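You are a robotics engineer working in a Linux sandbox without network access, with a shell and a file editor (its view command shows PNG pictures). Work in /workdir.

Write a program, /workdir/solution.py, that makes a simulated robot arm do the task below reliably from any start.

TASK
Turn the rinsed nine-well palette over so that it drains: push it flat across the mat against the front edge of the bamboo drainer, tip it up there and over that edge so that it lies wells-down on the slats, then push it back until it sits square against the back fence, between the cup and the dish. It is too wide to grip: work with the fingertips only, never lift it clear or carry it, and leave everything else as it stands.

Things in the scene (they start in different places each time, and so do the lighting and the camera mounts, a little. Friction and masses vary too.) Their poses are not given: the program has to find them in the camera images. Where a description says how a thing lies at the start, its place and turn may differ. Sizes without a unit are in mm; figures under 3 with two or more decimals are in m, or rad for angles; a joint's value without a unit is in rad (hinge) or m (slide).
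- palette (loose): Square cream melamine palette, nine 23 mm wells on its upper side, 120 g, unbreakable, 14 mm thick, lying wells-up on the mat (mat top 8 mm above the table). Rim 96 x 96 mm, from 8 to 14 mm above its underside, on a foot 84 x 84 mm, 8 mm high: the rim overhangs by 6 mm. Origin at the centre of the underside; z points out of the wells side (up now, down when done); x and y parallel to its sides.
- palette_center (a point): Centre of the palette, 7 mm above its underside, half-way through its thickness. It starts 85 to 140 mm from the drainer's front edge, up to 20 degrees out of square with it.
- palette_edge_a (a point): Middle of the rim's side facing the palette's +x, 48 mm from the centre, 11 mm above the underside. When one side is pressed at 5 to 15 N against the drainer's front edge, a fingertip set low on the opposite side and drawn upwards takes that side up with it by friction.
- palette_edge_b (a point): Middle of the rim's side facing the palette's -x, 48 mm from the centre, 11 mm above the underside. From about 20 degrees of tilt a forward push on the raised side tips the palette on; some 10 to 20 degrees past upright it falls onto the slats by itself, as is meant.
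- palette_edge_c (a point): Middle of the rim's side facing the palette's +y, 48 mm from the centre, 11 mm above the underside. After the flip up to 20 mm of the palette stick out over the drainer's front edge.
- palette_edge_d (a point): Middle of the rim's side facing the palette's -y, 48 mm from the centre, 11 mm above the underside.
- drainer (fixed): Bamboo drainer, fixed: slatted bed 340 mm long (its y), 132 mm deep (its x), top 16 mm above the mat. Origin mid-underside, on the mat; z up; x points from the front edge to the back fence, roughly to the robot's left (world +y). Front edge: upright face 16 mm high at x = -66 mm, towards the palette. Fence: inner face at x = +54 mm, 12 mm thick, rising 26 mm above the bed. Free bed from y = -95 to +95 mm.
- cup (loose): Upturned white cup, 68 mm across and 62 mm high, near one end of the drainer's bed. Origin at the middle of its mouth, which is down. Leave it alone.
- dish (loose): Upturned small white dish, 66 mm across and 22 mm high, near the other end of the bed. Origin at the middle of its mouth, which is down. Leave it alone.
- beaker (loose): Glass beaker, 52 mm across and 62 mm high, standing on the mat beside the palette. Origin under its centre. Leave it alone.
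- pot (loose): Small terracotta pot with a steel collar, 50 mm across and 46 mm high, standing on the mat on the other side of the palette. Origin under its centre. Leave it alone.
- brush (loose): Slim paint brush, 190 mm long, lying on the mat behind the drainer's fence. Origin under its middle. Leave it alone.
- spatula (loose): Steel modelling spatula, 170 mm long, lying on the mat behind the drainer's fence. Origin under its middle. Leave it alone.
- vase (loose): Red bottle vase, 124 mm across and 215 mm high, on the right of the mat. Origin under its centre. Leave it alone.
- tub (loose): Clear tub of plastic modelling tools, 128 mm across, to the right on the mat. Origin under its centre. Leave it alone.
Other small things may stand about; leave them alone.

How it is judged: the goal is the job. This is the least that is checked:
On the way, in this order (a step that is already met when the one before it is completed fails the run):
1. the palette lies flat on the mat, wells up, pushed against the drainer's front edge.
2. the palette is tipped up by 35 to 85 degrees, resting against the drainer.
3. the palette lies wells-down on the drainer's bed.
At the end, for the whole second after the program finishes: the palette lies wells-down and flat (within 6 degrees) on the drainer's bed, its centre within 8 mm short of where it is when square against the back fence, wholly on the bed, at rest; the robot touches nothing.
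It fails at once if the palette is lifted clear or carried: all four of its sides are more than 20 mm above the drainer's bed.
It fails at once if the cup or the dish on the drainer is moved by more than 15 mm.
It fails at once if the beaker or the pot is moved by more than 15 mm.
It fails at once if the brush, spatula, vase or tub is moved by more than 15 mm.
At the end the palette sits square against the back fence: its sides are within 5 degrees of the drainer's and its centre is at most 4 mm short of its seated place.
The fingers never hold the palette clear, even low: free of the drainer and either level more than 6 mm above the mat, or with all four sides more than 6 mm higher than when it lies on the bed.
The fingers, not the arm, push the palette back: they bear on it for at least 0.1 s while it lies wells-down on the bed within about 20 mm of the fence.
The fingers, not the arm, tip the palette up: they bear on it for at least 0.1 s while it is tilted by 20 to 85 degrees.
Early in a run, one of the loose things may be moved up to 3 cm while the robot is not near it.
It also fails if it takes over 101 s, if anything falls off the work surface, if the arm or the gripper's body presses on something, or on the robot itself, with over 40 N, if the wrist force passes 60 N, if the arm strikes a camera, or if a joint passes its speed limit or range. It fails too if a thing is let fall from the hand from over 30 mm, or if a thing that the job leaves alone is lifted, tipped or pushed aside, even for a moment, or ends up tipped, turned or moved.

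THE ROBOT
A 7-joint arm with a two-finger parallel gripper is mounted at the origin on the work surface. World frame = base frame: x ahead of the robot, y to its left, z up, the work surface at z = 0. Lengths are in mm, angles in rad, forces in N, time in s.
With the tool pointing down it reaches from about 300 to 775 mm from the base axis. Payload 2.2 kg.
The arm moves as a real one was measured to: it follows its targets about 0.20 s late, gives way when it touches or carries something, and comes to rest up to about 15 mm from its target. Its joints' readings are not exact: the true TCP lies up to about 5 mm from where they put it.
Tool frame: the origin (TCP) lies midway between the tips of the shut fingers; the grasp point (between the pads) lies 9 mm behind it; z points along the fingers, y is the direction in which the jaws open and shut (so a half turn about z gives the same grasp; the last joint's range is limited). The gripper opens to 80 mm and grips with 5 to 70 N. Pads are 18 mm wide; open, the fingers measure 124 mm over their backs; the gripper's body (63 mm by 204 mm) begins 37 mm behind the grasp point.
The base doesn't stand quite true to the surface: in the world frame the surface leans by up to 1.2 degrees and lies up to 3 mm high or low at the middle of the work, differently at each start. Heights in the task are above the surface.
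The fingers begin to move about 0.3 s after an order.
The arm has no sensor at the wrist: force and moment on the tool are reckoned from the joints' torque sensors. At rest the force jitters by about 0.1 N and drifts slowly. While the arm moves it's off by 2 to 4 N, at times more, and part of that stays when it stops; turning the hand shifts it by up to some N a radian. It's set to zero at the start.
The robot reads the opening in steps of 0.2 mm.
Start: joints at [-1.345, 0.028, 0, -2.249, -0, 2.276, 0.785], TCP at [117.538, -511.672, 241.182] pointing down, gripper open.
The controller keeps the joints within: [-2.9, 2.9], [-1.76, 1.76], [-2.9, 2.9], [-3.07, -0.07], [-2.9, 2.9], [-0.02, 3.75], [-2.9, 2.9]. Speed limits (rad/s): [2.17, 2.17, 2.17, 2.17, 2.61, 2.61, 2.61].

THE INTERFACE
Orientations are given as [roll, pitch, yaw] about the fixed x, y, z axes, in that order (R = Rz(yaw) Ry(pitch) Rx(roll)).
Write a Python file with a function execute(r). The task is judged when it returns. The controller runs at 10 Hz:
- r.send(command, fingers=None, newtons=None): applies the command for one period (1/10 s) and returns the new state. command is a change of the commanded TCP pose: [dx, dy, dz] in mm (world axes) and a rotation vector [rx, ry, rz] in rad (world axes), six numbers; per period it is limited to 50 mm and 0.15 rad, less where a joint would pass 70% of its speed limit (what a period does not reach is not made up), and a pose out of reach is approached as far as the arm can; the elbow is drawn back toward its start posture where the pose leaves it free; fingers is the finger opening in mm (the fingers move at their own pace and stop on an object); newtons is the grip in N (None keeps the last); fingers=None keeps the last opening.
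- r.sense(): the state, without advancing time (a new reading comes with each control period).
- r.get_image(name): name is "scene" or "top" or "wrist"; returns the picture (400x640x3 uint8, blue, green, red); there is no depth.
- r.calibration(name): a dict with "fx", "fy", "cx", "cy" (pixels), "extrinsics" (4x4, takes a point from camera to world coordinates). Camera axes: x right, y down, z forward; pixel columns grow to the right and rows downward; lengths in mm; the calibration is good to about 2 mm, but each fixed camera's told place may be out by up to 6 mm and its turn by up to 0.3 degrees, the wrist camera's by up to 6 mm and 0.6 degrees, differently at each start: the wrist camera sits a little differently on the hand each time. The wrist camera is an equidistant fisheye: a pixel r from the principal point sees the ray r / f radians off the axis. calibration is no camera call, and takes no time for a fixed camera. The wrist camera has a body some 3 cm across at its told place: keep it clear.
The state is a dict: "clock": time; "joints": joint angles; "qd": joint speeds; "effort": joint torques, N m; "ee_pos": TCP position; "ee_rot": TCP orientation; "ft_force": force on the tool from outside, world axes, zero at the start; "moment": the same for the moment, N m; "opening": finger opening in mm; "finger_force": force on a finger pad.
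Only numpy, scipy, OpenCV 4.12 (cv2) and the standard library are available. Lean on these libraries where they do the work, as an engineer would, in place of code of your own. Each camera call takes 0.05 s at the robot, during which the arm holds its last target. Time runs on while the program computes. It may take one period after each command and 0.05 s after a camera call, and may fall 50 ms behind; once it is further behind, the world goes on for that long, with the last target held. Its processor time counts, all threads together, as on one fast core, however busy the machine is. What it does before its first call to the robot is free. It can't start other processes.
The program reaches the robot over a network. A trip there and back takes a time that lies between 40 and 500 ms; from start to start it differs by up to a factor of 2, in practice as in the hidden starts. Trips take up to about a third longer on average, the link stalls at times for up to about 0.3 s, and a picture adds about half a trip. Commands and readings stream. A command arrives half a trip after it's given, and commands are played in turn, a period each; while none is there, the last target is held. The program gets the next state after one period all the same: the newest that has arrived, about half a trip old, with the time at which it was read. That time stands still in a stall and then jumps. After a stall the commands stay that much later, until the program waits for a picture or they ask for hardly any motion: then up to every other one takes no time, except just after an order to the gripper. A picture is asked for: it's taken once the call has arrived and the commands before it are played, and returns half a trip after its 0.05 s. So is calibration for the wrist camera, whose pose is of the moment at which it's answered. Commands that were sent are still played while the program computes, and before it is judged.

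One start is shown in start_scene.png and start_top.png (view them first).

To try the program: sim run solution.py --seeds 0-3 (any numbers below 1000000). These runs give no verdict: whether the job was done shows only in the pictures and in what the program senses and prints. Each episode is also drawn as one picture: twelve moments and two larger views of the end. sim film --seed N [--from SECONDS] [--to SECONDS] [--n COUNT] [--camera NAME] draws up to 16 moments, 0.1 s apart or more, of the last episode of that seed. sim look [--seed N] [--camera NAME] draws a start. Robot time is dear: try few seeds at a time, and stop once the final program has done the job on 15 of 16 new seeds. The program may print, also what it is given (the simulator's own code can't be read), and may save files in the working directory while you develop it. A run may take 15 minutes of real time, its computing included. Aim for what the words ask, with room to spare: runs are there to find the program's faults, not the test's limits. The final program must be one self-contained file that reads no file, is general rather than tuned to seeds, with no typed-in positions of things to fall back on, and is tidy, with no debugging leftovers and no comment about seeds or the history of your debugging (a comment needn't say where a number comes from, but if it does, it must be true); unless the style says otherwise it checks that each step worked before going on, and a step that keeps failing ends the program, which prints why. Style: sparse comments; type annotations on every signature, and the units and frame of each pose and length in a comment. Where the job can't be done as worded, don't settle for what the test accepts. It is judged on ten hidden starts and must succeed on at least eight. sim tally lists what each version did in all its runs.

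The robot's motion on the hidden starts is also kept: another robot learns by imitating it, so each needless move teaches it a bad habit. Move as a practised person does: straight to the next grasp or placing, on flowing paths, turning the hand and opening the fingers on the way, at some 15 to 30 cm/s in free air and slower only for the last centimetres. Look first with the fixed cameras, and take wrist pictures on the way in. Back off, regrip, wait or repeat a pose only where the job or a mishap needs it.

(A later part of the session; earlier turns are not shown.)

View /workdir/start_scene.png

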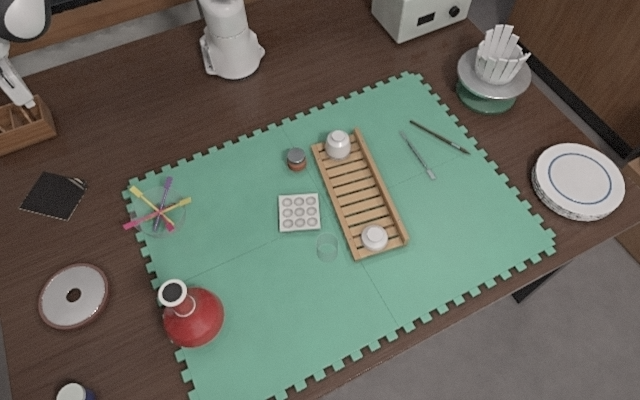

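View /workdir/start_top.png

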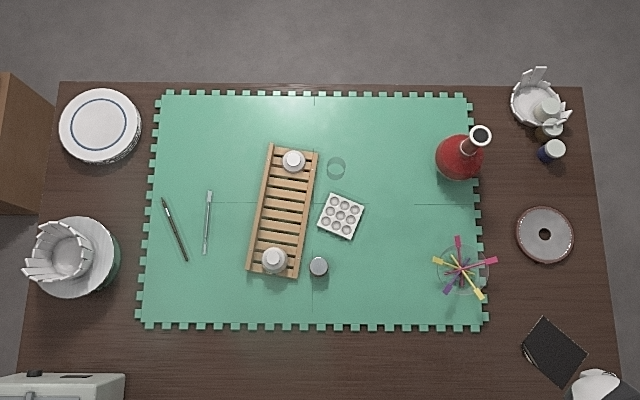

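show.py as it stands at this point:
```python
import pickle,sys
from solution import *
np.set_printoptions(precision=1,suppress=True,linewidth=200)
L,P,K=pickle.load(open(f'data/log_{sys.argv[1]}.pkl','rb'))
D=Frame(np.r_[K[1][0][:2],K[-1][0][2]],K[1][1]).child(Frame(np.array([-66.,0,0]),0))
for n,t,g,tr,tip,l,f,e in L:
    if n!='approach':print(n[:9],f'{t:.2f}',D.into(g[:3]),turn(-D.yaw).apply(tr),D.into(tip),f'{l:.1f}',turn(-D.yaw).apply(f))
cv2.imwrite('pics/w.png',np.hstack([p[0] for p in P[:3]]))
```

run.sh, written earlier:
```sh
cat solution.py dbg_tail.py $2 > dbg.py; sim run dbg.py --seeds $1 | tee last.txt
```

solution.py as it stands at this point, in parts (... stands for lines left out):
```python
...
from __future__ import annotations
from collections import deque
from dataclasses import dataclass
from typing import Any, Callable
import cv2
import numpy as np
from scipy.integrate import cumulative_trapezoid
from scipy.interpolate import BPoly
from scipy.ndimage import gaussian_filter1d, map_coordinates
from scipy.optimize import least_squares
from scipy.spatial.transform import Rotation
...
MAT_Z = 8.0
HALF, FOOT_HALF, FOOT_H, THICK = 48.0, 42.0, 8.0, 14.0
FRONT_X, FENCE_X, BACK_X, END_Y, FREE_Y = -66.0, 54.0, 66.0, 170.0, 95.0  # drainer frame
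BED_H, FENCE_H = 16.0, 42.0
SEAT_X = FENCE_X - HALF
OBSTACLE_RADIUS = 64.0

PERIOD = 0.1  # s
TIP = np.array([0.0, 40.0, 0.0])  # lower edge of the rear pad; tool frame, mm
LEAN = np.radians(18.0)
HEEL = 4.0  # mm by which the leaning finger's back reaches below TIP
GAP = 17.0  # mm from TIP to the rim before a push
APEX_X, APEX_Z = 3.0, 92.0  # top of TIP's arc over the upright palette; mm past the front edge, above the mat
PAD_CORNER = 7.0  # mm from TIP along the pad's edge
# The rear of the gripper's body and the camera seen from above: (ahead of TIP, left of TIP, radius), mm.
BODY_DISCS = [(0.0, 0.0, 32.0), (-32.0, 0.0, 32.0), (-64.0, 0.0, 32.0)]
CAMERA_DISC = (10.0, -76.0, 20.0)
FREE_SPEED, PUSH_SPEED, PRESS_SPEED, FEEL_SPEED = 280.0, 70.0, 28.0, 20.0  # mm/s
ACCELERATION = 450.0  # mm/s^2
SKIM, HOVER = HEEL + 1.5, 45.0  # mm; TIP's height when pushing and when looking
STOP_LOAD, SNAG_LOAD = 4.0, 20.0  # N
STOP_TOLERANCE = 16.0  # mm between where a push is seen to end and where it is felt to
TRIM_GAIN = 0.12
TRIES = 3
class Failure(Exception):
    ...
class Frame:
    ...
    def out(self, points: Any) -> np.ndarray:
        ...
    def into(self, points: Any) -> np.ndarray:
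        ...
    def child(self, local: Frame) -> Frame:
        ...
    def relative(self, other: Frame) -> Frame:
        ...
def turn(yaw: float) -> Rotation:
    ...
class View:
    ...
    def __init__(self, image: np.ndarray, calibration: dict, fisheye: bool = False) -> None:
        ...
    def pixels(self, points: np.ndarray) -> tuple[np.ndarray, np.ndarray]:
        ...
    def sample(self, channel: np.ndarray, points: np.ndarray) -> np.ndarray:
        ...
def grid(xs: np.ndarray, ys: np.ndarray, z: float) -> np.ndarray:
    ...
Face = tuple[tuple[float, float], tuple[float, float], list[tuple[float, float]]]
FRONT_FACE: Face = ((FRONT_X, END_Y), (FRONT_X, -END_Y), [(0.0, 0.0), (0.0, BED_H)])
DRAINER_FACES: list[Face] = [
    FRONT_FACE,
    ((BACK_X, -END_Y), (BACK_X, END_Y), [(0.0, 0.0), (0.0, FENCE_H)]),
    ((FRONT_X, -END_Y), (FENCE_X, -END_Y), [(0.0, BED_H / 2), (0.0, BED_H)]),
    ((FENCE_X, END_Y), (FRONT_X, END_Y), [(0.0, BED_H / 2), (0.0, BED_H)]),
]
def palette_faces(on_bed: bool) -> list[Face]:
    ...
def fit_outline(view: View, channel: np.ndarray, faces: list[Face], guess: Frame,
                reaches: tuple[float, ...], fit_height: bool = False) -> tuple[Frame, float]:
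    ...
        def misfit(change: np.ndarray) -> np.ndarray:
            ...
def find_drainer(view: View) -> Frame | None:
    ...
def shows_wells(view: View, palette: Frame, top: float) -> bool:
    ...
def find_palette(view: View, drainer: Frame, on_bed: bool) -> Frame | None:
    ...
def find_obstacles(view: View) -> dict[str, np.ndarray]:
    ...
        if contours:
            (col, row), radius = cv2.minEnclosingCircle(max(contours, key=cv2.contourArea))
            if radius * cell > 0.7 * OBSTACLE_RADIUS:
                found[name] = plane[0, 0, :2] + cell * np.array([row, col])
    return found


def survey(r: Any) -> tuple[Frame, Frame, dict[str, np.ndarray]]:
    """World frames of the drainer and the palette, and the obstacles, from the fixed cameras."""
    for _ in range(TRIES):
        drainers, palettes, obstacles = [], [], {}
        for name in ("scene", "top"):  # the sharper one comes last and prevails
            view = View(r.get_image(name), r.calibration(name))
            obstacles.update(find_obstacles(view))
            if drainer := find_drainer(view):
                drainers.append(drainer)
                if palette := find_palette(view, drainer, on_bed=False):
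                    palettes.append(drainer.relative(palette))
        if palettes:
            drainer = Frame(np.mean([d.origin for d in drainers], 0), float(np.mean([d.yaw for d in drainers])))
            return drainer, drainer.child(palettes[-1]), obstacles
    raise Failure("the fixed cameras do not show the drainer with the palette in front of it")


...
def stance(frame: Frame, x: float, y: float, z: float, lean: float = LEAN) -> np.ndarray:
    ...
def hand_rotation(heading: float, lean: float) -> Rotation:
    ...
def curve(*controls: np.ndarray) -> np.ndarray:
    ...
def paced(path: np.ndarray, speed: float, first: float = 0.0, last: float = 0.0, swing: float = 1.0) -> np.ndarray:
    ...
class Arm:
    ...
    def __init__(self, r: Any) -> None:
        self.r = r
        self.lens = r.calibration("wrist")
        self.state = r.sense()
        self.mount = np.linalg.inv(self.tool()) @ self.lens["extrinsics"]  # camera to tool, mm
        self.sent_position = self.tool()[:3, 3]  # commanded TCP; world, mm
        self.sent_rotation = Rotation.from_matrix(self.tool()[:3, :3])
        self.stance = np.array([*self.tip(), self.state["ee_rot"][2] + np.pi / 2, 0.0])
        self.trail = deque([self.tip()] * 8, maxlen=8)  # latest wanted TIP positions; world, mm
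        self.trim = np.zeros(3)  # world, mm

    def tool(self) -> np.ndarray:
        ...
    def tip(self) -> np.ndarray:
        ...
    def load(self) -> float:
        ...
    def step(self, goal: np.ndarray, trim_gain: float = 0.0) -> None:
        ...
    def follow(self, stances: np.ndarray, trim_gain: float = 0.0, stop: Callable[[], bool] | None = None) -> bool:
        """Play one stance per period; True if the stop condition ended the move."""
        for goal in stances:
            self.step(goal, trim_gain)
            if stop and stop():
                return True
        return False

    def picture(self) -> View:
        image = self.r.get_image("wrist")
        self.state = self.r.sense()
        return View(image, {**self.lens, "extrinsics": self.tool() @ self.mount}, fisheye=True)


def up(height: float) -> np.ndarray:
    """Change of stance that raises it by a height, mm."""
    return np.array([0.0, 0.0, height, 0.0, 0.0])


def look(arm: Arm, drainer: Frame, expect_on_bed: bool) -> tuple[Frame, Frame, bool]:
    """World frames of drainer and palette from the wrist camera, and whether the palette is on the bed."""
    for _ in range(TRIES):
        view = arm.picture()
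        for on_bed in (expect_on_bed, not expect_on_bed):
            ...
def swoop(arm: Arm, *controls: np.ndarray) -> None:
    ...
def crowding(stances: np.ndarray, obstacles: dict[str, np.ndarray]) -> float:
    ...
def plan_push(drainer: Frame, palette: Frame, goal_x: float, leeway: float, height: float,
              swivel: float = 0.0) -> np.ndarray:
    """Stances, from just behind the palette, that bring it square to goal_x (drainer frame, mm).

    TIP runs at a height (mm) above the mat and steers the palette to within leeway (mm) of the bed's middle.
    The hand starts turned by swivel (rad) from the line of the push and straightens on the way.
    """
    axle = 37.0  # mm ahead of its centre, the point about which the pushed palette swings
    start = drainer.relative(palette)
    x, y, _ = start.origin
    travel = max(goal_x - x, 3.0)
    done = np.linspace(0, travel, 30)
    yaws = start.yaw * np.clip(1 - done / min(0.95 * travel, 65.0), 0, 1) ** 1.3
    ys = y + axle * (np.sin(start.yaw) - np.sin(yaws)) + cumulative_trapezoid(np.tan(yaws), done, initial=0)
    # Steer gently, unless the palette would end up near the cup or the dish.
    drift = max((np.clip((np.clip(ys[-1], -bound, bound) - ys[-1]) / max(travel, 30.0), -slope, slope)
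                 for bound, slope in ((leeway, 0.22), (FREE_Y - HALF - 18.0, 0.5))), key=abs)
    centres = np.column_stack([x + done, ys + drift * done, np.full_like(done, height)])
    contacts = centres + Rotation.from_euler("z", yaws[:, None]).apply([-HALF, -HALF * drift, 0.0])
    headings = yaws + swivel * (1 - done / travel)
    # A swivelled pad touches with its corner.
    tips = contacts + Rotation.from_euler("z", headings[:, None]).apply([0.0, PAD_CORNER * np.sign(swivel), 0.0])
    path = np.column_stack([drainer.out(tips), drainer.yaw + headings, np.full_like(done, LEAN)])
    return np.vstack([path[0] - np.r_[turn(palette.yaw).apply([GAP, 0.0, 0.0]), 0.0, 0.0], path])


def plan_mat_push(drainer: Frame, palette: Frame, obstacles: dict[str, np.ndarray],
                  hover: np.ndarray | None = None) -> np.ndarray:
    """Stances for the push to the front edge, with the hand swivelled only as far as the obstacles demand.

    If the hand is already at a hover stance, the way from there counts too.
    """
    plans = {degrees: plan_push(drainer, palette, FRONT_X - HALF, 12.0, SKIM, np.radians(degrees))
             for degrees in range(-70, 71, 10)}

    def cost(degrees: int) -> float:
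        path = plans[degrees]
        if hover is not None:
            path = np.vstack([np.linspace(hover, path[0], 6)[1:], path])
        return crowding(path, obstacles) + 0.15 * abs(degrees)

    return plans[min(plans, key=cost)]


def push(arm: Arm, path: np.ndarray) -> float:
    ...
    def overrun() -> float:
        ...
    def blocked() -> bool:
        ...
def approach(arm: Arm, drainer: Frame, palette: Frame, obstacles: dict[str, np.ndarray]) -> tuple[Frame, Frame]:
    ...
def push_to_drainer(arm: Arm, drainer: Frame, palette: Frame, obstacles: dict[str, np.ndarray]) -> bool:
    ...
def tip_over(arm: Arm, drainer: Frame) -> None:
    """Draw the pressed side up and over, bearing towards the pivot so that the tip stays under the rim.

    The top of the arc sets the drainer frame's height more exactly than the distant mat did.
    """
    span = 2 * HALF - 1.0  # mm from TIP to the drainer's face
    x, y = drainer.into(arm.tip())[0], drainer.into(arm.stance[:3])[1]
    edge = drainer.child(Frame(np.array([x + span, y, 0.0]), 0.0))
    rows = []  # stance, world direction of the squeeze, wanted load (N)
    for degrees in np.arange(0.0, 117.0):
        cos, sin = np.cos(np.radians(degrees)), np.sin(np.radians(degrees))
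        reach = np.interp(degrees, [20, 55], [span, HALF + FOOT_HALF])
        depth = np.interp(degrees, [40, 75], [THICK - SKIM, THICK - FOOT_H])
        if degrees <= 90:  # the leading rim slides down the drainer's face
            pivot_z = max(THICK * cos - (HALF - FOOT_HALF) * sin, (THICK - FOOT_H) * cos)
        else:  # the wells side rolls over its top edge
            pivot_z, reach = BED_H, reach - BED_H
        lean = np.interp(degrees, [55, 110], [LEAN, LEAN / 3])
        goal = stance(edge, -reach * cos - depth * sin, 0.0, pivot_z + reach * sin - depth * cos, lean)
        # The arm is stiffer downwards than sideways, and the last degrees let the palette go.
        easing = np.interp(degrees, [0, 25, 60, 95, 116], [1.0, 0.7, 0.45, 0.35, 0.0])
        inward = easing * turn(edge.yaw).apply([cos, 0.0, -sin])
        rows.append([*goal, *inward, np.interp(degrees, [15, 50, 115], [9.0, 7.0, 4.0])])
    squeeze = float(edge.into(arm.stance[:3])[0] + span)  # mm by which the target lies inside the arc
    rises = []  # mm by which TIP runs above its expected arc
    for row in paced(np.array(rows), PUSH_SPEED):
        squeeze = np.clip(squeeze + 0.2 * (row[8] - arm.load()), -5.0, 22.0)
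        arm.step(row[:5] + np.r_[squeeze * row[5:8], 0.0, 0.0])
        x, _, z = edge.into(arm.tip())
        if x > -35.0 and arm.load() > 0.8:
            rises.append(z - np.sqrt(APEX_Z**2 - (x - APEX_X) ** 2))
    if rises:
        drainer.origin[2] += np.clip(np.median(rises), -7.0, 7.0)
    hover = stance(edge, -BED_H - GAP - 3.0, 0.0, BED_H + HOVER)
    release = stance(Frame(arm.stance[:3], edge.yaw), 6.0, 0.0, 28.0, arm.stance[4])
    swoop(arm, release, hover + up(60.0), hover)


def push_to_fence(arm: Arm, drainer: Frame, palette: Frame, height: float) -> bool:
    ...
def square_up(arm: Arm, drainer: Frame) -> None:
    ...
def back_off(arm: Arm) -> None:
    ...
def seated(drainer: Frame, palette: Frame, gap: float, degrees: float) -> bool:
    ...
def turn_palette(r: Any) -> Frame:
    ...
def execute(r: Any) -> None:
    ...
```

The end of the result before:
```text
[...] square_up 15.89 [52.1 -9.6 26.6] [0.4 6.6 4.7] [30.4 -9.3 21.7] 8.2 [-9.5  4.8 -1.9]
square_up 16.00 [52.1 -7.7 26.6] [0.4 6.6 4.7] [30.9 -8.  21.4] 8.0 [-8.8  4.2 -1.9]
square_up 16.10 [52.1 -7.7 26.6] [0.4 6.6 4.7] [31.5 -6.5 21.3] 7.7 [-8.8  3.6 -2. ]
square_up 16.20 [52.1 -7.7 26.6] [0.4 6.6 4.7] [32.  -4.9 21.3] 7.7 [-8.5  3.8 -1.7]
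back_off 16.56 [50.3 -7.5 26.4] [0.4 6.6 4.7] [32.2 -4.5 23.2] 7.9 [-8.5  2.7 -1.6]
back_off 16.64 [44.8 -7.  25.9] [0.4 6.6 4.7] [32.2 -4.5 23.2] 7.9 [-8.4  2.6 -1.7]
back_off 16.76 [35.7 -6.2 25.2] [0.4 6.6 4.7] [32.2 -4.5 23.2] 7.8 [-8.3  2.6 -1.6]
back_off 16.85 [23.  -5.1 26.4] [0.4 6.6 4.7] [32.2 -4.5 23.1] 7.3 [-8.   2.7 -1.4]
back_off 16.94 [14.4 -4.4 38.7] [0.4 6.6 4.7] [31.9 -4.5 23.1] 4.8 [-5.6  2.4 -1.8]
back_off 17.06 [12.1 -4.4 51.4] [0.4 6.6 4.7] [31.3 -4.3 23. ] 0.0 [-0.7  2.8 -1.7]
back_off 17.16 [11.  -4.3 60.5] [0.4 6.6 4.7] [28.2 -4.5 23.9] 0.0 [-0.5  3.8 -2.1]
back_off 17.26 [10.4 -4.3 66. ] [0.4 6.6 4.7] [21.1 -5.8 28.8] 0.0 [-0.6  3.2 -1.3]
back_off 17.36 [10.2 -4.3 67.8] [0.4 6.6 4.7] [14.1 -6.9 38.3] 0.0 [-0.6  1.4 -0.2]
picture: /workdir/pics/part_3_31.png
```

```bash
cd /workdir; python3 show.py 633_56 | grep -v swoop | sed -n '10,70p'; python3 show.py 569_20 | grep -v swoop | sed -n '10,56p';sim film --seed 24 --from 5.6 --to 11.6 --n 16 --camera wrist;  sim film --seed 11 --from 5.6 --to 11.6 --n 16 --camera wrist
```

View /workdir/pics/part_4_24.png

View /workdir/pics/part_5_11.png

View /workdir/pics/part_3_31.png

```text
push_to_d 5.34 [-182.3   -6.    -1.4] [-1.7 -6.4  0.5] [-181.3   -0.7    7. ] 0.0 [-0.8  0.7 -0.7]
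push_to_d 5.45 [-182.3   -6.    -3.3] [-1.8 -7.   0.5] [-181.3   -1.8    2.2] 0.0 [ 0.2  1.3 -1.2]
push_to_d 5.55 [-182.3   -6.    -5.2] [-1.9 -7.5  0.5] [-181.6   -2.9    0.5] 0.0 [-0.3  1.7 -1.5]
push_to_d 5.63 [-182.3   -6.    -7.1] [-2.  -7.9  0.5] [-181.9   -3.9   -0. ] 0.1 [-0.2  1.4 -0.9]
push_to_d 5.75 [-182.3   -6.    -9. ] [-2.  -8.1  0.5] [-182.    -4.5   -0.3] 2.2 [-0.2  3.4  1.3]
push 5.84 [-178.3   -7.2    1.2] [-2.1 -8.3  0.5] [-182.1   -4.6   -0.4] 4.0 [0.1 4.3 2.8]
push 5.95 [-171.7   -9.1    1.2] [-2.1 -8.3  0.5] [-182.1   -4.6   -0.4] 4.8 [0.1 4.8 3.6]
push 6.04 [-165.5  -11.     1.2] [-2.1 -8.3  0.5] [-181.9   -5.2    0. ] 0.2 [-1.4  2.3 -1.1]
push 6.15 [-162.5  -12.9    1.2] [-2.1 -8.4  0.4] [-179.5   -7.5    1.3] 0.0 [-2.6  1.6 -1.1]
push 6.24 [-159.4  -14.8    1.2] [-2.  -8.4  0.3] [-174.5   -9.8    2.1] 0.0 [-1.9  2.  -0.2]
push 6.34 [-156.3  -16.6    1.2] [-1.9 -8.2  0.2] [-167.6  -12.3    2.5] 0.0 [-1.9  2.  -0.8]
push 6.45 [-153.1  -18.2    1.2] [-1.9 -8.   0. ] [-162.1  -14.8    2.8] 0.6 [-0.8  2.9 -1.2]
push 6.54 [-149.9  -19.9    1.2] [-1.8 -7.9 -0.2] [-159.   -16.6    2.7] 0.8 [-2.   1.5  0.5]
push 6.64 [-146.6  -21.4    1.2] [-1.7 -7.7 -0.3] [-156.5  -18.2    2.7] 0.8 [-2.4  1.6  0. ]
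push 6.74 [-143.3  -22.8    1.2] [-1.6 -7.6 -0.5] [-153.5  -19.9    2.7] 0.8 [-1.7  1.2 -0.4]
push 6.85 [-140.   -24.2    1.2] [-1.5 -7.4 -0.7] [-149.7  -21.7    2.7] 0.8 [-2.3  1.4 -0.7]
push 6.94 [-136.6  -25.5    1.2] [-1.5 -7.2 -0.9] [-146.6  -23.1    2.6] 0.8 [-2.1 -0.2 -0.1]
push 7.05 [-133.1  -26.7    1.2] [-1.4 -7.  -1. ] [-143.1  -24.5    2.4] 0.8 [-1.8  1.5  0.4]
push 7.14 [-129.7  -27.7    1.2] [-1.3 -6.9 -1.2] [-140.2  -25.7    2.2] 0.8 [-2.   1.1 -0.7]
push 7.24 [-126.1  -28.7    1.2] [-1.3 -6.7 -1.3] [-137.   -26.9    2. ] 0.8 [-2.3  0.3 -0.1]
push 7.35 [-122.5  -29.6    1.2] [-1.2 -6.5 -1.4] [-133.3  -28.1    1.8] 0.8 [-2.4  0.1 -0.9]
push 7.45 [-118.9  -30.4    1.2] [-1.2 -6.4 -1.4] [-129.8  -29.2    1.6] 0.8 [-2.1  0.9 -0.4]
push 7.53 [-115.2  -31.1    1.2] [-1.1 -6.2 -1.5] [-126.8  -30.     1.5] 0.8 [-2.3  0.7 -0.3]
push 7.65 [-111.4  -31.6    1.2] [-1.1 -6.1 -1.5] [-122.8  -30.9    1.5] 1.0 [-2.6  1.4  0.2]
push 7.73 [-107.6  -32.     1.2] [-1.1 -5.9 -1.6] [-120.2  -31.5    1.5] 0.9 [-3.5  1.6 -0.4]
push 7.85 [-103.6  -32.2    1.2] [-1.  -5.7 -1.6] [-116.4  -32.1    1.6] 1.1 [-2.3  0.9 -0.8]
push 7.95 [-99.4 -32.    1.2] [-1.  -5.6 -1.6] [-113.2  -32.5    1.7] 1.1 [-2.9 -0.2 -0.4]
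push 8.05 [-96.  -31.4   1.2] [-1.  -5.5 -1.7] [-109.9  -32.7    1.7] 1.2 [-3.4  0.3  1.1]
push 8.14 [-93.3 -31.4   1.5] [-1.  -5.3 -1.7] [-106.9  -32.8    1.8] 1.4 [-2.4  0.7 -0.6]
push 8.25 [-90.6 -31.4   1.7] [-1.  -5.3 -1.8] [-103.4  -33.     1.7] 2.2 [-3.5  1.2  2.1]
push 8.35 [-87.9 -31.4   2. ] [-1.  -5.2 -1.9] [-100.8  -33.5    1.8] 2.5 [-2.9  1.2  1.7]
push 8.44 [-85.2 -31.4   2.2] [-1.  -5.2 -1.9] [-99.  -34.1   1.7] 5.8 [-6.   2.3  2.9]
push 8.54 [-82.5 -31.4   2.4] [-1.  -5.2 -1.9] [-99.  -34.1   1.7] 6.4 [-5.5  3.   4. ]
tip_over 8.64 [-82.4 -31.4   2.9] [-1.  -5.2 -1.9] [-98.9 -34.1   1.6] 7.1 [-6.7  2.9  4.5]
tip_over 8.75 [-83.1 -31.4   7.8] [-1.  -5.2 -1.9] [-98.8 -34.1   1.6] 7.3 [-7.6  1.7  3.8]
tip_over 8.83 [-83.6 -31.4  13.4] [-1.  -5.2 -1.9] [-98.7 -34.1   1.5] 7.2 [-8.4  1.5  3.3]
tip_over 8.94 [-83.6 -31.4  19.1] [-1.  -5.2 -1.9] [-98.7 -34.2   1.6] 6.2 [-8.1  0.9  1.6]
tip_over 9.03 [-83.  -31.4  24.7] [-1.  -5.2 -1.9] [-98.6 -34.3   1.8] 5.8 [-7.9  0.1 -0.5]
tip_over 9.14 [-81.6 -31.4  30.1] [-1.  -5.2 -1.9] [-98.7 -34.4   2.8] 5.4 [-7.4  0.5 -1. ]
tip_over 9.24 [-79.2 -31.4  35.3] [-1.  -5.2 -1.9] [-98.8 -34.8   6. ] 5.2 [-6.3  0.8 -1.7]
tip_over 9.34 [-76.2 -31.4  40.1] [-1.  -5.2 -1.9] [-98.7 -35.8  11.4] 5.3 [-6.   1.4 -2.1]
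tip_over 9.45 [-72.8 -31.4  44.6] [-1.  -5.2 -1.9] [-98.1 -37.2  18.5] 5.5 [-7.   1.4 -0.7]
tip_over 9.55 [-69.  -31.4  48.9] [-1.  -5.2 -1.9] [-97.  -38.8  25.4] 5.9 [-8.   0.8  0. ]
tip_over 9.65 [-64.9 -31.4  52.9] [-1.  -5.2 -1.9] [-95.5 -40.4  31.9] 6.2 [-9.   0.2  0. ]
tip_over 9.74 [-60.3 -31.4  56.5] [-1.  -5.2 -1.9] [-93.7 -42.   37.4] 6.4 [-8.3  1.6  0.7]
tip_over 9.85 [-55.6 -31.4  60.1] [-1.  -5.2 -1.9] [-89.6 -43.4  43.2] 2.8 [-5.   1.7  0.2]
tip_over 9.94 [-51.  -31.4  63.9] [-1.  -5.2 -1.9] [-85.7 -45.2  47.6] 8.7 [-8.3  0.2  3.1]
tip_over 10.05 [-46.  -31.4  67.4] [-1.  -5.2 -1.9] [-81.  -46.5  52.8] 5.3 [-4.1  0.1  2.2]
tip_over 10.15 [-40.7 -31.4  70.2] [-1.  -5.2 -1.9] [-75.4 -48.2  57.8] 7.7 [-8.8  0.9  3.7]
tip_over 10.25 [-35.1 -31.4  72.8] [-1.  -5.2 -1.9] [-70.3 -49.2  63.2] 7.6 [-8.4  1.5  4.9]
tip_over 10.33 [-29.4 -31.4  74.9] [-1.  -5.2 -1.9] [-65.5 -49.6  67.4] 8.5 [-8.1  1.4  5.8]
tip_over 10.45 [-23.5 -31.4  76.6] [-1.  -5.2 -1.9] [-58.3 -50.2  73.2] 8.8 [-8.9  0.8  6.1]
tip_over 10.53 [-17.4 -31.4  77.9] [-1.  -5.2 -1.9] [-53.  -50.5  76.7] 9.1 [-8.3  0.4  6.3]
tip_over 10.65 [-11.3 -31.4  78.8] [-1.  -5.2 -1.9] [-43.2 -50.7  82. ] 9.2 [-6.9 -0.5  7.9]
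tip_over 10.72 [ -5.1 -31.4  79.6] [-1.  -5.2 -1.9] [-37.  -50.7  84.7] 9.4 [-6.1  0.2  8.4]
tip_over 10.85 [  1.4 -31.4  81. ] [-1.  -5.2 -1.9] [-26.7 -50.3  88.2] 9.9 [-5.  -0.6  9.6]
tip_over 10.93 [  8.1 -31.4  81.9] [-1.  -5.2 -1.9] [-20.6 -49.9  89.9] 9.8 [-5.  -1.7  9.4]
tip_over 11.04 [ 14.9 -31.4  81.9] [-1.  -5.2 -1.9] [-12.9 -49.2  91.4] 9.1 [-3.9  1.   9. ]
tip_over 11.12 [ 20.9 -31.4  81.3] [-1.  -5.2 -1.9] [ -6.4 -48.5  92. ] 7.8 [-4.2 -0.1  9.6]
tip_over 11.25 [ 23.1 -31.4  80.9] [-1.  -5.2 -1.9] [  5.3 -46.4  90.9] 6.2 [-1.9  0.7  7.7]
push_to_f 12.78 [-40.  -29.7  55.9] [-0.5 -5.6 -1.6] [-43.6 -27.4  55.2] 0.0 [-2.2  0.  -1. ]
push_to_d 5.47 [-200.3   36.6    3.4] [-4.2 -5.2  0.4] [-198.7   40.1   14.9] 0.0 [-0.  -1.3  0.3]
push_to_d 5.58 [-200.3   36.6    1.5] [-4.3 -5.6  0.4] [-199.3   39.4   11.2] 0.0 [ 0.1 -1.3  0.5]
push_to_d 5.68 [-200.3   36.6   -0.4] [-4.5 -5.9  0.4] [-200.    38.5    9.2] 0.0 [ 0.4 -1.8  0.6]
push_to_d 5.78 [-200.3   36.6   -2.3] [-4.5 -6.2  0.4] [-200.5   37.7    8.2] 0.0 [ 0.2 -2.3  1.1]
push_to_d 5.87 [-200.3   36.6   -4.2] [-4.5 -6.3  0.4] [-200.8   37.1    7.2] 0.0 [-0.4 -2.9  1. ]
push_to_d 5.95 [-200.3   36.6   -6.1] [-4.4 -6.4  0.4] [-201.    36.8    6. ] 1.0 [-0.3 -2.8  2.1]
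push 6.08 [-196.4   35.5    7.5] [-4.3 -6.4  0.4] [-201.1   36.6    5.6] 6.7 [0.9 0.8 8.2]
push 6.17 [-189.9   33.8    7.5] [-4.3 -6.4  0.4] [-201.1   36.6    5.6] 7.6 [1.  1.  9.2]
push 6.27 [-183.5   31.9    7.5] [-4.3 -6.4  0.4] [-201.1   36.7    5.5] 8.9 [ 1.2  1.7 10.5]
push 6.38 [-178.4   28.6    7.5] [-4.3 -6.4  0.4] [-201.    36.4    5.7] 4.9 [-0.2  2.1  6.1]
push 6.47 [-173.4   25.7    7.5] [-4.3 -6.4  0.4] [-199.9   35.     6.3] 0.0 [-0.3 -1.8  0.9]
push 6.58 [-168.5   22.9    7.5] [-4.  -6.3  0.3] [-195.8   32.5    7.2] 0.0 [-0.  -1.3  0.8]
push 6.67 [-163.5   20.3    7.5] [-3.9 -6.   0.3] [-189.9   30.1    7.9] 0.0 [ 0.6 -0.5 -0.1]
push 6.77 [-158.6   17.9    7.5] [-3.8 -5.6  0.3] [-184.2   28.     8.7] 0.0 [ 0.3 -0.9 -0.9]
push 6.88 [-153.7   15.7    7.5] [-3.5 -5.2  0.2] [-178.1   25.1    9.8] 0.4 [ 1.1 -1.2 -0.5]
push 6.96 [-148.8   13.7    7.5] [-3.3 -4.9 -0.1] [-174.2   23.    10.3] 0.4 [ 1.  -1.7 -0.4]
push 7.08 [-144.1   11.9    7.5] [-3.2 -4.6 -0.5] [-169.2   20.5   10.4] 0.5 [ 0.4 -1.   0.5]
push 7.17 [-139.3   10.3    7.5] [-3.  -4.4 -0.8] [-165.3   18.6   10.3] 0.7 [-0.9 -0.4  1.2]
push 7.28 [-134.7    8.9    7.5] [-2.9 -4.1 -1.1] [-160.4   16.4   10.2] 0.8 [-0.3 -1.   1.3]
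push 7.38 [-130.1    7.7    7.5] [-2.8 -3.9 -1.5] [-156.5   14.7   10.2] 0.9 [-1.5 -1.8  0.8]
push 7.44 [-125.6    6.6    7.5] [-2.7 -3.7 -1.8] [-153.6   13.6   10.2] 1.0 [-2.3 -1.1  1.4]
push 7.58 [-121.3    5.8    7.5] [-2.6 -3.5 -2.1] [-147.4   11.1   10.1] 1.1 [-2.1 -1.3  0.9]
push 7.67 [-117.2    5.3    7.5] [-2.5 -3.2 -2.4] [-143.3    9.5   10.1] 1.2 [-0.9 -0.8  1.6]
push 7.78 [-113.5    5.3    7.5] [-2.5 -3.  -2.7] [-138.9    7.8   10. ] 1.2 [-2.8 -1.6  1.3]
push 7.88 [-109.9    5.4    7.5] [-2.4 -2.7 -3. ] [-134.5    6.2    9.8] 0.7 [-0.5 -1.5  0.2]
push 7.98 [-106.2    5.4    7.5] [-2.3 -2.4 -3.3] [-129.3    4.8    9. ] 0.7 [-2.2 -1.   0.9]
push 8.06 [-102.6    5.5    7.5] [-2.2 -2.1 -3.5] [-125.8    3.8    8.3] 0.7 [-0.6 -1.1  1.4]
push 8.18 [-98.9   5.5   7.5] [-2.2 -1.8 -3.6] [-120.6    2.3    7.3] 0.6 [-1.1 -2.5  0.7]
push 8.28 [-96.3   5.5   7.5] [-2.1 -1.4 -3.5] [-117.1    1.3    6.7] 0.7 [-2.7 -2.3  1.8]
push 8.37 [-93.6   5.5   7.8] [-2.1 -0.9 -3.4] [-113.8    0.8    6.1] 0.7 [-2.5 -0.7  0.3]
push 8.47 [-90.9   5.5   8. ] [-2.1 -0.4 -3.3] [-110.6    0.5    5.9] 1.3 [-1.6 -0.7  0.9]
push 8.57 [-88.2   5.5   8.2] [-2.1  0.2 -3.1] [-107.3    0.5    5.9] 1.4 [-1.9 -0.5  0.6]
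push 8.68 [-85.5   5.5   8.5] [-2.1  0.8 -2.9] [-104.3    0.6    5.8] 1.8 [-1.8 -0.6  1.2]
push 8.78 [-82.8   5.5   8.7] [-2.1  1.4 -2.7] [-102.2    0.8    5.8] 1.9 [-2.7 -0.   1.2]
push 8.87 [-80.1   5.5   9. ] [-2.1  2.  -2.4] [-100.2    1.     5.8] 2.1 [-3.  -0.6  2. ]
push 8.97 [-77.4   5.5   9.2] [-2.   2.5 -2.2] [-97.9   1.2   5.7] 2.3 [-3.6 -0.3  2.2]
push 9.08 [-74.7   5.5   9.4] [-1.8  3.  -2. ] [-96.3   1.2   5.7] 4.6 [-5.8 -0.4  3.7]
push 9.17 [-72.    5.5   9.7] [-1.8  3.  -2. ] [-96.2   1.2   5.6] 5.3 [-6.7 -0.2  4.4]
tip_over 9.28 [-74.7   5.5   9.1] [-1.8  3.  -2. ] [-96.1   1.2   5.6] 6.0 [-8.  -0.1  4.8]
tip_over 9.36 [-76.    5.5  13.7] [-1.8  3.  -2. ] [-95.9   1.2   5.6] 6.7 [-8.6 -0.3  4.6]
tip_over 9.47 [-77.1   5.5  19.1] [-1.8  3.  -2. ] [-95.6   1.3   5.6] 7.8 [-9.9  0.3  4.3]
tip_over 9.57 [-77.7   5.5  24.6] [-1.8  3.  -2. ] [-95.5   1.4   5.6] 7.6 [-9.3  0.1  4.2]
tip_over 9.68 [-77.8   5.5  30.1] [-1.8  3.  -2. ] [-95.6   1.4   5.7] 6.9 [-8.4  0.2  3. ]
tip_over 9.78 [-76.9   5.5  35.6] [-1.8  3.  -2. ] [-95.3   2.3   5.8] 6.2 [-7.   1.4  1.4]
tip_over 9.85 [-75.    5.5  40.8] [-1.8  3.  -2. ] [-94.8   3.8   6.1] 5.8 [-6.8  2.2  0.8]
tip_over 9.97 [-72.5   5.5  45.8] [-1.8  3.  -2. ] [-94.4   5.    8.4] 5.8 [-7.4  3.8  0.3]
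tip_over 10.06 [-69.4   5.5  50.4] [-1.8  3.  -2. ] [-94.3   5.1  12.2] 6.0 [-6.7  3.4  0.5]
picture: /workdir/pics/part_4_24.png
picture: /workdir/pics/part_5_11.png
```

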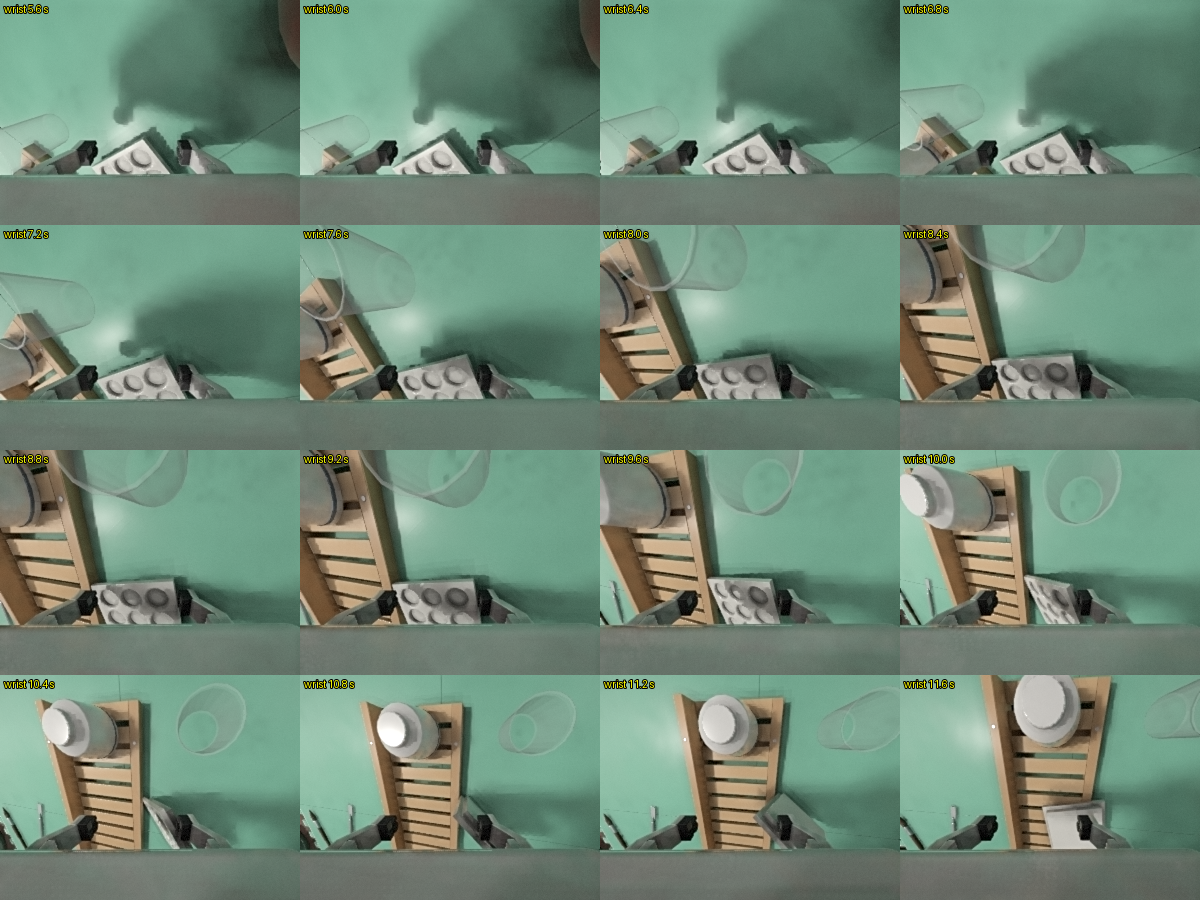

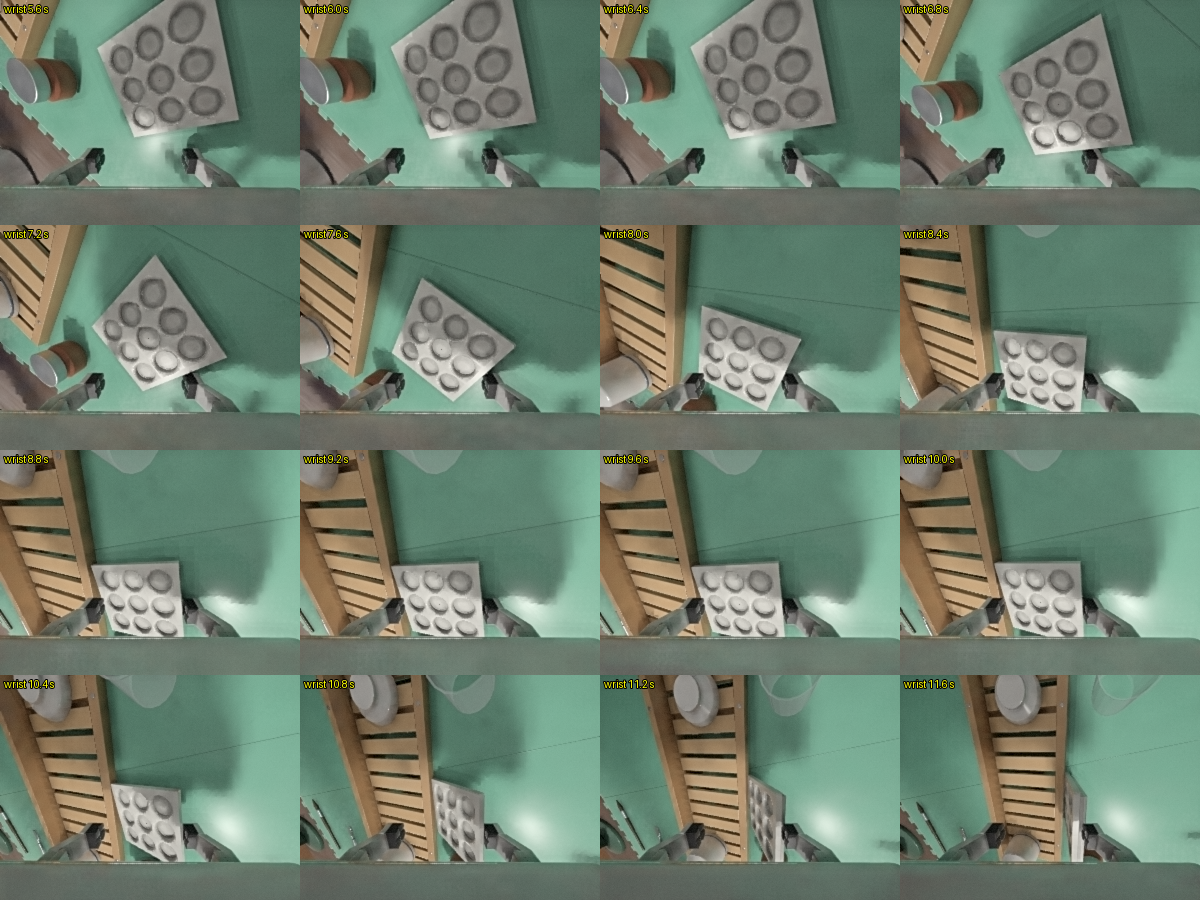

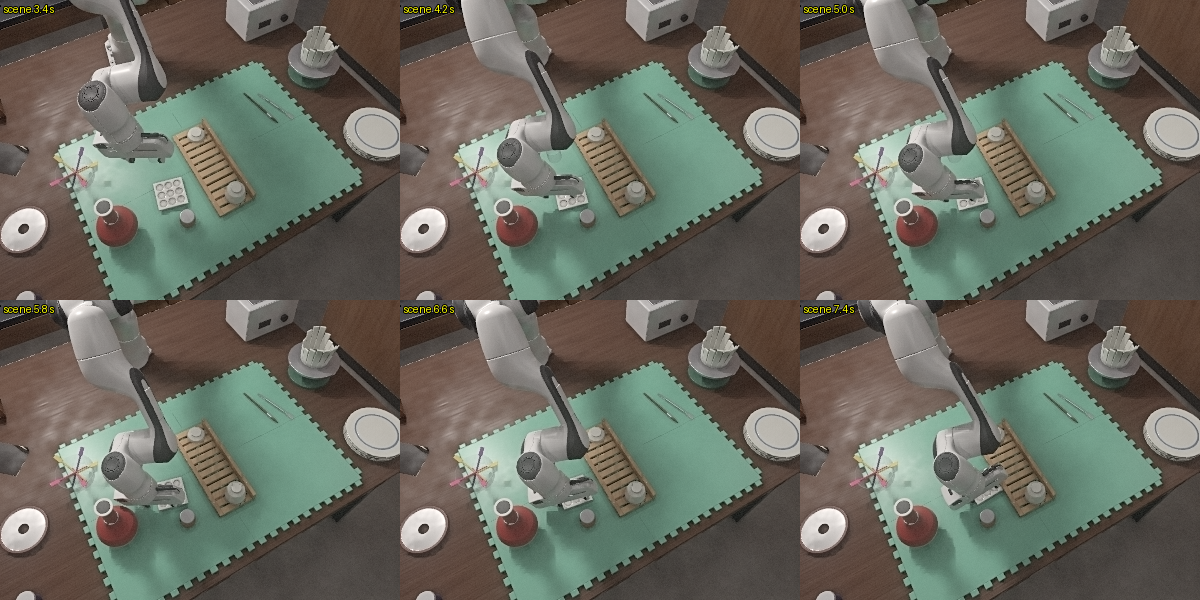

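```bash
cd /workdir; cat > t6.py <<'E'
import pickle,glob,sys,os
from solution import *
np.set_printoptions(precision=1,suppress=True,linewidth=220)
for f in ([f'data/log_{n}.pkl' for n in sys.argv[1:]] or sorted(glob.glob('data/log_*'),key=os.path.getmtime)):
    L,P,K=pickle.load(open(f,'rb'))
    D=Frame(*K[-1]).child(Frame(np.array([-66.,0,0]),0))
    e=[i for i,l in enumerate(L) if l[0]=='tip_over'][-1];w=e
    while L[w][0]=='tip_over':w-=1
    seg=L[w:w+33];T=np.array([D.into(l[4]) for l in seg]);F=np.array([turn(-D.yaw).apply(l[6]) for l in seg])
    a=np.maximum.accumulate(np.degrees(np.arctan2(T[:,2]-T[0,2],-T[:,0])));A=[5,15,30,50,70,90]
    im,c,s=P[0];v=View(im,c,True);M=Rotation.from_euler('xyz',s['ee_rot'])
    xs=np.arange(-2,22,.25);pr=v.sample(v.grey,M.apply(grid(xs,np.arange(42.,47),0.).reshape(-1,3))+s['ee_pos']).reshape(len(xs),-1).mean(1)
    ex=xs[gaussian_filter1d(np.log(pr+10),2,order=1).argmax()]
    print(f[9:16],'dy',np.interp(A,a,T[:,1]-T[0,1]),'Fy',np.interp(A,a,F[:,1]),'load',np.interp(A,a,[l[5] for l in seg]),'edge',ex)
E
python3 t6.py
```

```text
543_215 dy [-0.1 -1.8 -4.7 -5.5 -5.1 -4. ] Fy [ 4.3  4.9  2.8  4.   1.2 -2.2] load [10.5 13.9 11.2 14.9  9.3  3.2] edge 2.0
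543_134 dy [-1.2 -1.2 -1.2  0.3  0.4  4.2] Fy [3.  4.7 4.9 2.9 1.7 1.8] load [ 9.2  9.8 10.  12.3 10.4  5. ] edge 1.5
524_215 dy [-1.4 -3.4 -5.5 -6.9 -7.  -6. ] Fy [8.4 8.5 3.1 4.7 3.5 1.2] load [10.7 11.1  1.6 11.5  9.9  3.6] edge 3.0
614_249 dy [-0.3 -0.6 -0.9 -2.4 -2.8 -0.5] Fy [-0.5 -2.2 -2.8 -1.4 -1.7 -4.4] load [7.2 6.8 3.2 8.1 7.4 4.7] edge 3.75
604_246 dy [-0.6 -0.8 -1.8 -2.2 -1.8 -0. ] Fy [ 4.2  6.1  1.3  2.  -0.5 -1.7] load [ 9.5 10.   1.6 10.7  6.6  4.2] edge 5.75
635_149 dy [-2.7 -6.  -9.  -9.1 -4.8  2.1] Fy [0.6 0.8 1.5 1.6 1.6 3.7] load [ 6.3  7.2 11.5 11.1 11.7  6.6] edge 12.25
624_147 dy [ 2.   0.9 -0.5 -1.  -0.4  2.7] Fy [ 3.4  4.8  3.4  4.7  5.5 -0.1] load [ 5.3  6.   6.8  9.8 10.5  7. ] edge 5.5
524_184 dy [-0.4 -4.1 -5.4 -6.2 -6.1 -4. ] Fy [ 0.4  0.9 -0.6 -2.5 -3.5 -4.1] load [10.5 10.9  9.8 10.   5.9  2. ] edge 11.0
636_193 dy [4.8 4.5 4.3 4.1 4.5 9.8] Fy [ 1.1  2.  -0.7 -0.2 -1.6 -1.3] load [4.4 6.5 3.6 9.  6.  3. ] edge 4.75
565_235 dy [ 3.3  3.1  0.6 -1.1 -0.4  2. ] Fy [-2.4 -2.6 -1.3 -2.6 -5.  -7.5] load [ 4.1  4.9  6.8 10.1  8.4  3.9] edge 3.5
564_149 dy [ 1.5 -0.  -2.9 -5.  -5.5 -5.8] Fy [3.9 3.8 2.  3.7 2.3 1.9] load [4.8 6.4 3.1 8.8 9.  7.7] edge 5.25
581_157 dy [-1.1 -4.2 -6.2 -5.2 -4.1 -2.1] Fy [ 5.5  2.5  3.5  4.2  2.9 -0.1] load [ 8.1  6.6  8.8 10.5  9.1  2.8] edge 6.25
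620_33. dy [-1.6 -4.8 -7.7 -9.7 -9.3 -5.8] Fy [4.  3.7 2.5 3.1 3.3 4.3] load [5.3 5.5 8.3 8.4 9.2 8.5] edge 0.25
645_50. dy [ 0.2  0.1 -0.1 -1.7 -1.9 -2.1] Fy [-0.4  0.4 -0.3  0.8  0.1  0.3] load [4.9 5.1 4.6 8.4 7.4 6.1] edge 1.75
633_56. dy [ -1.5  -5.4 -11.9 -16.2 -16.5 -13.2] Fy [ 1.3  0.6  0.2  0.8 -0.4  0.5] load [5.3 6.  6.7 8.8 9.8 6.7] edge 12.75
569_20. dy [3.7 2.7 1.7 2.  3.4 7.7] Fy [ 2.8  0.9  1.6  4.   3.8 -3. ] load [ 6.1  5.4  8.9 10.4 10.9  2.3] edge 2.5
```

```bash
cd /workdir; python3 - <<'E'
s=open('solution.py').read()
def rep(a,b):
    global s
    assert a in s,a
    s=s.replace(a,b)
def between(a,b,t):
    global s
    i=s.index(a);j=s.index(b,i);s=s[:i]+t+s[j:]
between("    def picture(self)","def up(",'''    def picture(self) -> View:
        """A wrist picture; the first one also corrects the camera's mount."""
        image = self.r.get_image("wrist")
        self.state = self.r.sense()
        if not self.mount_checked:
            self.mount[0, 3] -= finger_shift(View(image, {**self.lens, "extrinsics": self.mount}, fisheye=True))
            self.mount_checked = True
        return View(image, {**self.lens, "extrinsics": self.tool() @ self.mount}, fisheye=True)


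''')
rep("  # camera to tool, mm\n","  # camera to tool, mm\n        self.mount_checked = False\n")
rep("def survey(",'''def finger_shift(view: View) -> float:
    """How far along tool x, mm, the dark rear fingertip looks displaced in a wrist view posed in the tool frame."""
    outline = 6.0  # tool x, mm, at which a true mount shows the rounded tip's outline
    shifts = np.arange(-8.0, 8.0, 0.25)
    profile = view.sample(view.grey, grid(outline + shifts, TIP[1] + np.arange(2.0, 7.0), 0.0)).mean(1)
    rise = gaussian_filter1d(np.log(profile + 10), 2.0, order=1, mode="nearest")
    return float(shifts[rise.argmax()]) if rise.max() > 0.04 else 0.0


''')
rep("((leeway, 0.22), (FREE_Y - HALF - 18.0, 0.5))","((leeway, 0.15), (FREE_Y - HALF - 14.0, 0.4))")
rep("FRONT_X - HALF, 12.0, SKIM","FRONT_X - HALF, 18.0, SKIM")
rep("PAD_CORNER = 7.0","PAD_CORNER = 5.0")
rep("goal = stance(edge, -reach * cos - depth * sin, 0.0, pivot_z","aside = np.interp(degrees, [10, 45, 90, 116], [0.0, 4.0, 4.0, 0.0])  # mm; the rising arm strays outwards\n        goal = stance(edge, -reach * cos - depth * sin, aside, pivot_z")
rep('''        arm.step(row[:5] + np.r_[squeeze * row[5:8], 0.0, 0.0])
        x, _, z = edge.into(arm.tip())
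''','''        arm.step(row[:5] + np.r_[squeeze * row[5:8] + turn(edge.yaw).apply([0.0, steer, 0.0]), 0.0, 0.0])
        x, y, z = edge.into(arm.tip())
        steer = np.clip(steer + 0.15 * (lane - y), -10.0, 10.0)
''')
rep("    rises = []","    lane, steer = edge.into(arm.tip())[1], 0.0  # mm; straying sideways would roll the palette onto a corner\n    rises = []")
open('solution.py','w').write(s)
E
python3 - <<'E'
import pickle,glob
from solution import *
for f in glob.glob('/workdir/data/log_*'):
    im,c,s=pickle.load(open(f,'rb'))[1][0];T=np.eye(4);T[:3,:3]=Rotation.from_euler('xyz',s['ee_rot']).as_matrix();T[:3,3]=s['ee_pos']
    print(finger_shift(View(im,dict(c,extrinsics=np.linalg.inv(T)@c['extrinsics']),True)),end=' ')
E
bash run.sh 24,5,55; python3 t6.py $(awk '$1=="log"{print $2}' last.txt)
```

```text
seed 24: stopped at 0.00 s: the program stopped with an error, or used up its computing time (0.0 s)
  peaks (forces smoothed over 0.04 s; joint_speed as a share of its limit): {'wrist_N': 0.0, 'joint_speed': 0.0}
  printed:
    Traceback (most recent call last):
      File "/workdir/dbg.py", line 255
        r: Any) -> tuple[Frame, Frame, dict[str, np.ndarray]]:
              ^
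    SyntaxError: unmatched ')'
seed 5: stopped at 0.00 s: the program stopped with an error, or used up its computing time (0.0 s)
  peaks (forces smoothed over 0.04 s; joint_speed as a share of its limit): {'wrist_N': 0.0, 'joint_speed': 0.0}
  printed:
    Traceback (most recent call last):
      File "/workdir/dbg.py", line 255
        r: Any) -> tuple[Frame, Frame, dict[str, np.ndarray]]:
              ^
    SyntaxError: unmatched ')'
seed 55: stopped at 0.00 s: the program stopped with an error, or used up its computing time (0.0 s)
  peaks (forces smoothed over 0.04 s; joint_speed as a share of its limit): {'wrist_N': 0.0, 'joint_speed': 0.0}
  printed:
    Traceback (most recent call last):
      File "/workdir/dbg.py", line 255
        r: Any) -> tuple[Frame, Frame, dict[str, np.ndarray]]:
              ^
    SyntaxError: unmatched ')'
3 run
Traceback (most recent call last):
  File "<stdin>", line 2, in <module>
  File "/workdir/solution.py", line 255
    r: Any) -> tuple[Frame, Frame, dict[str, np.ndarray]]:
          ^
SyntaxError: unmatched ')'
Traceback (most recent call last):
  File "/workdir/t6.py", line 2, in <module>
    from solution import *
  File "/workdir/solution.py", line 255
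    r: Any) -> tuple[Frame, Frame, dict[str, np.ndarray]]:
          ^
SyntaxError: unmatched ')'
```

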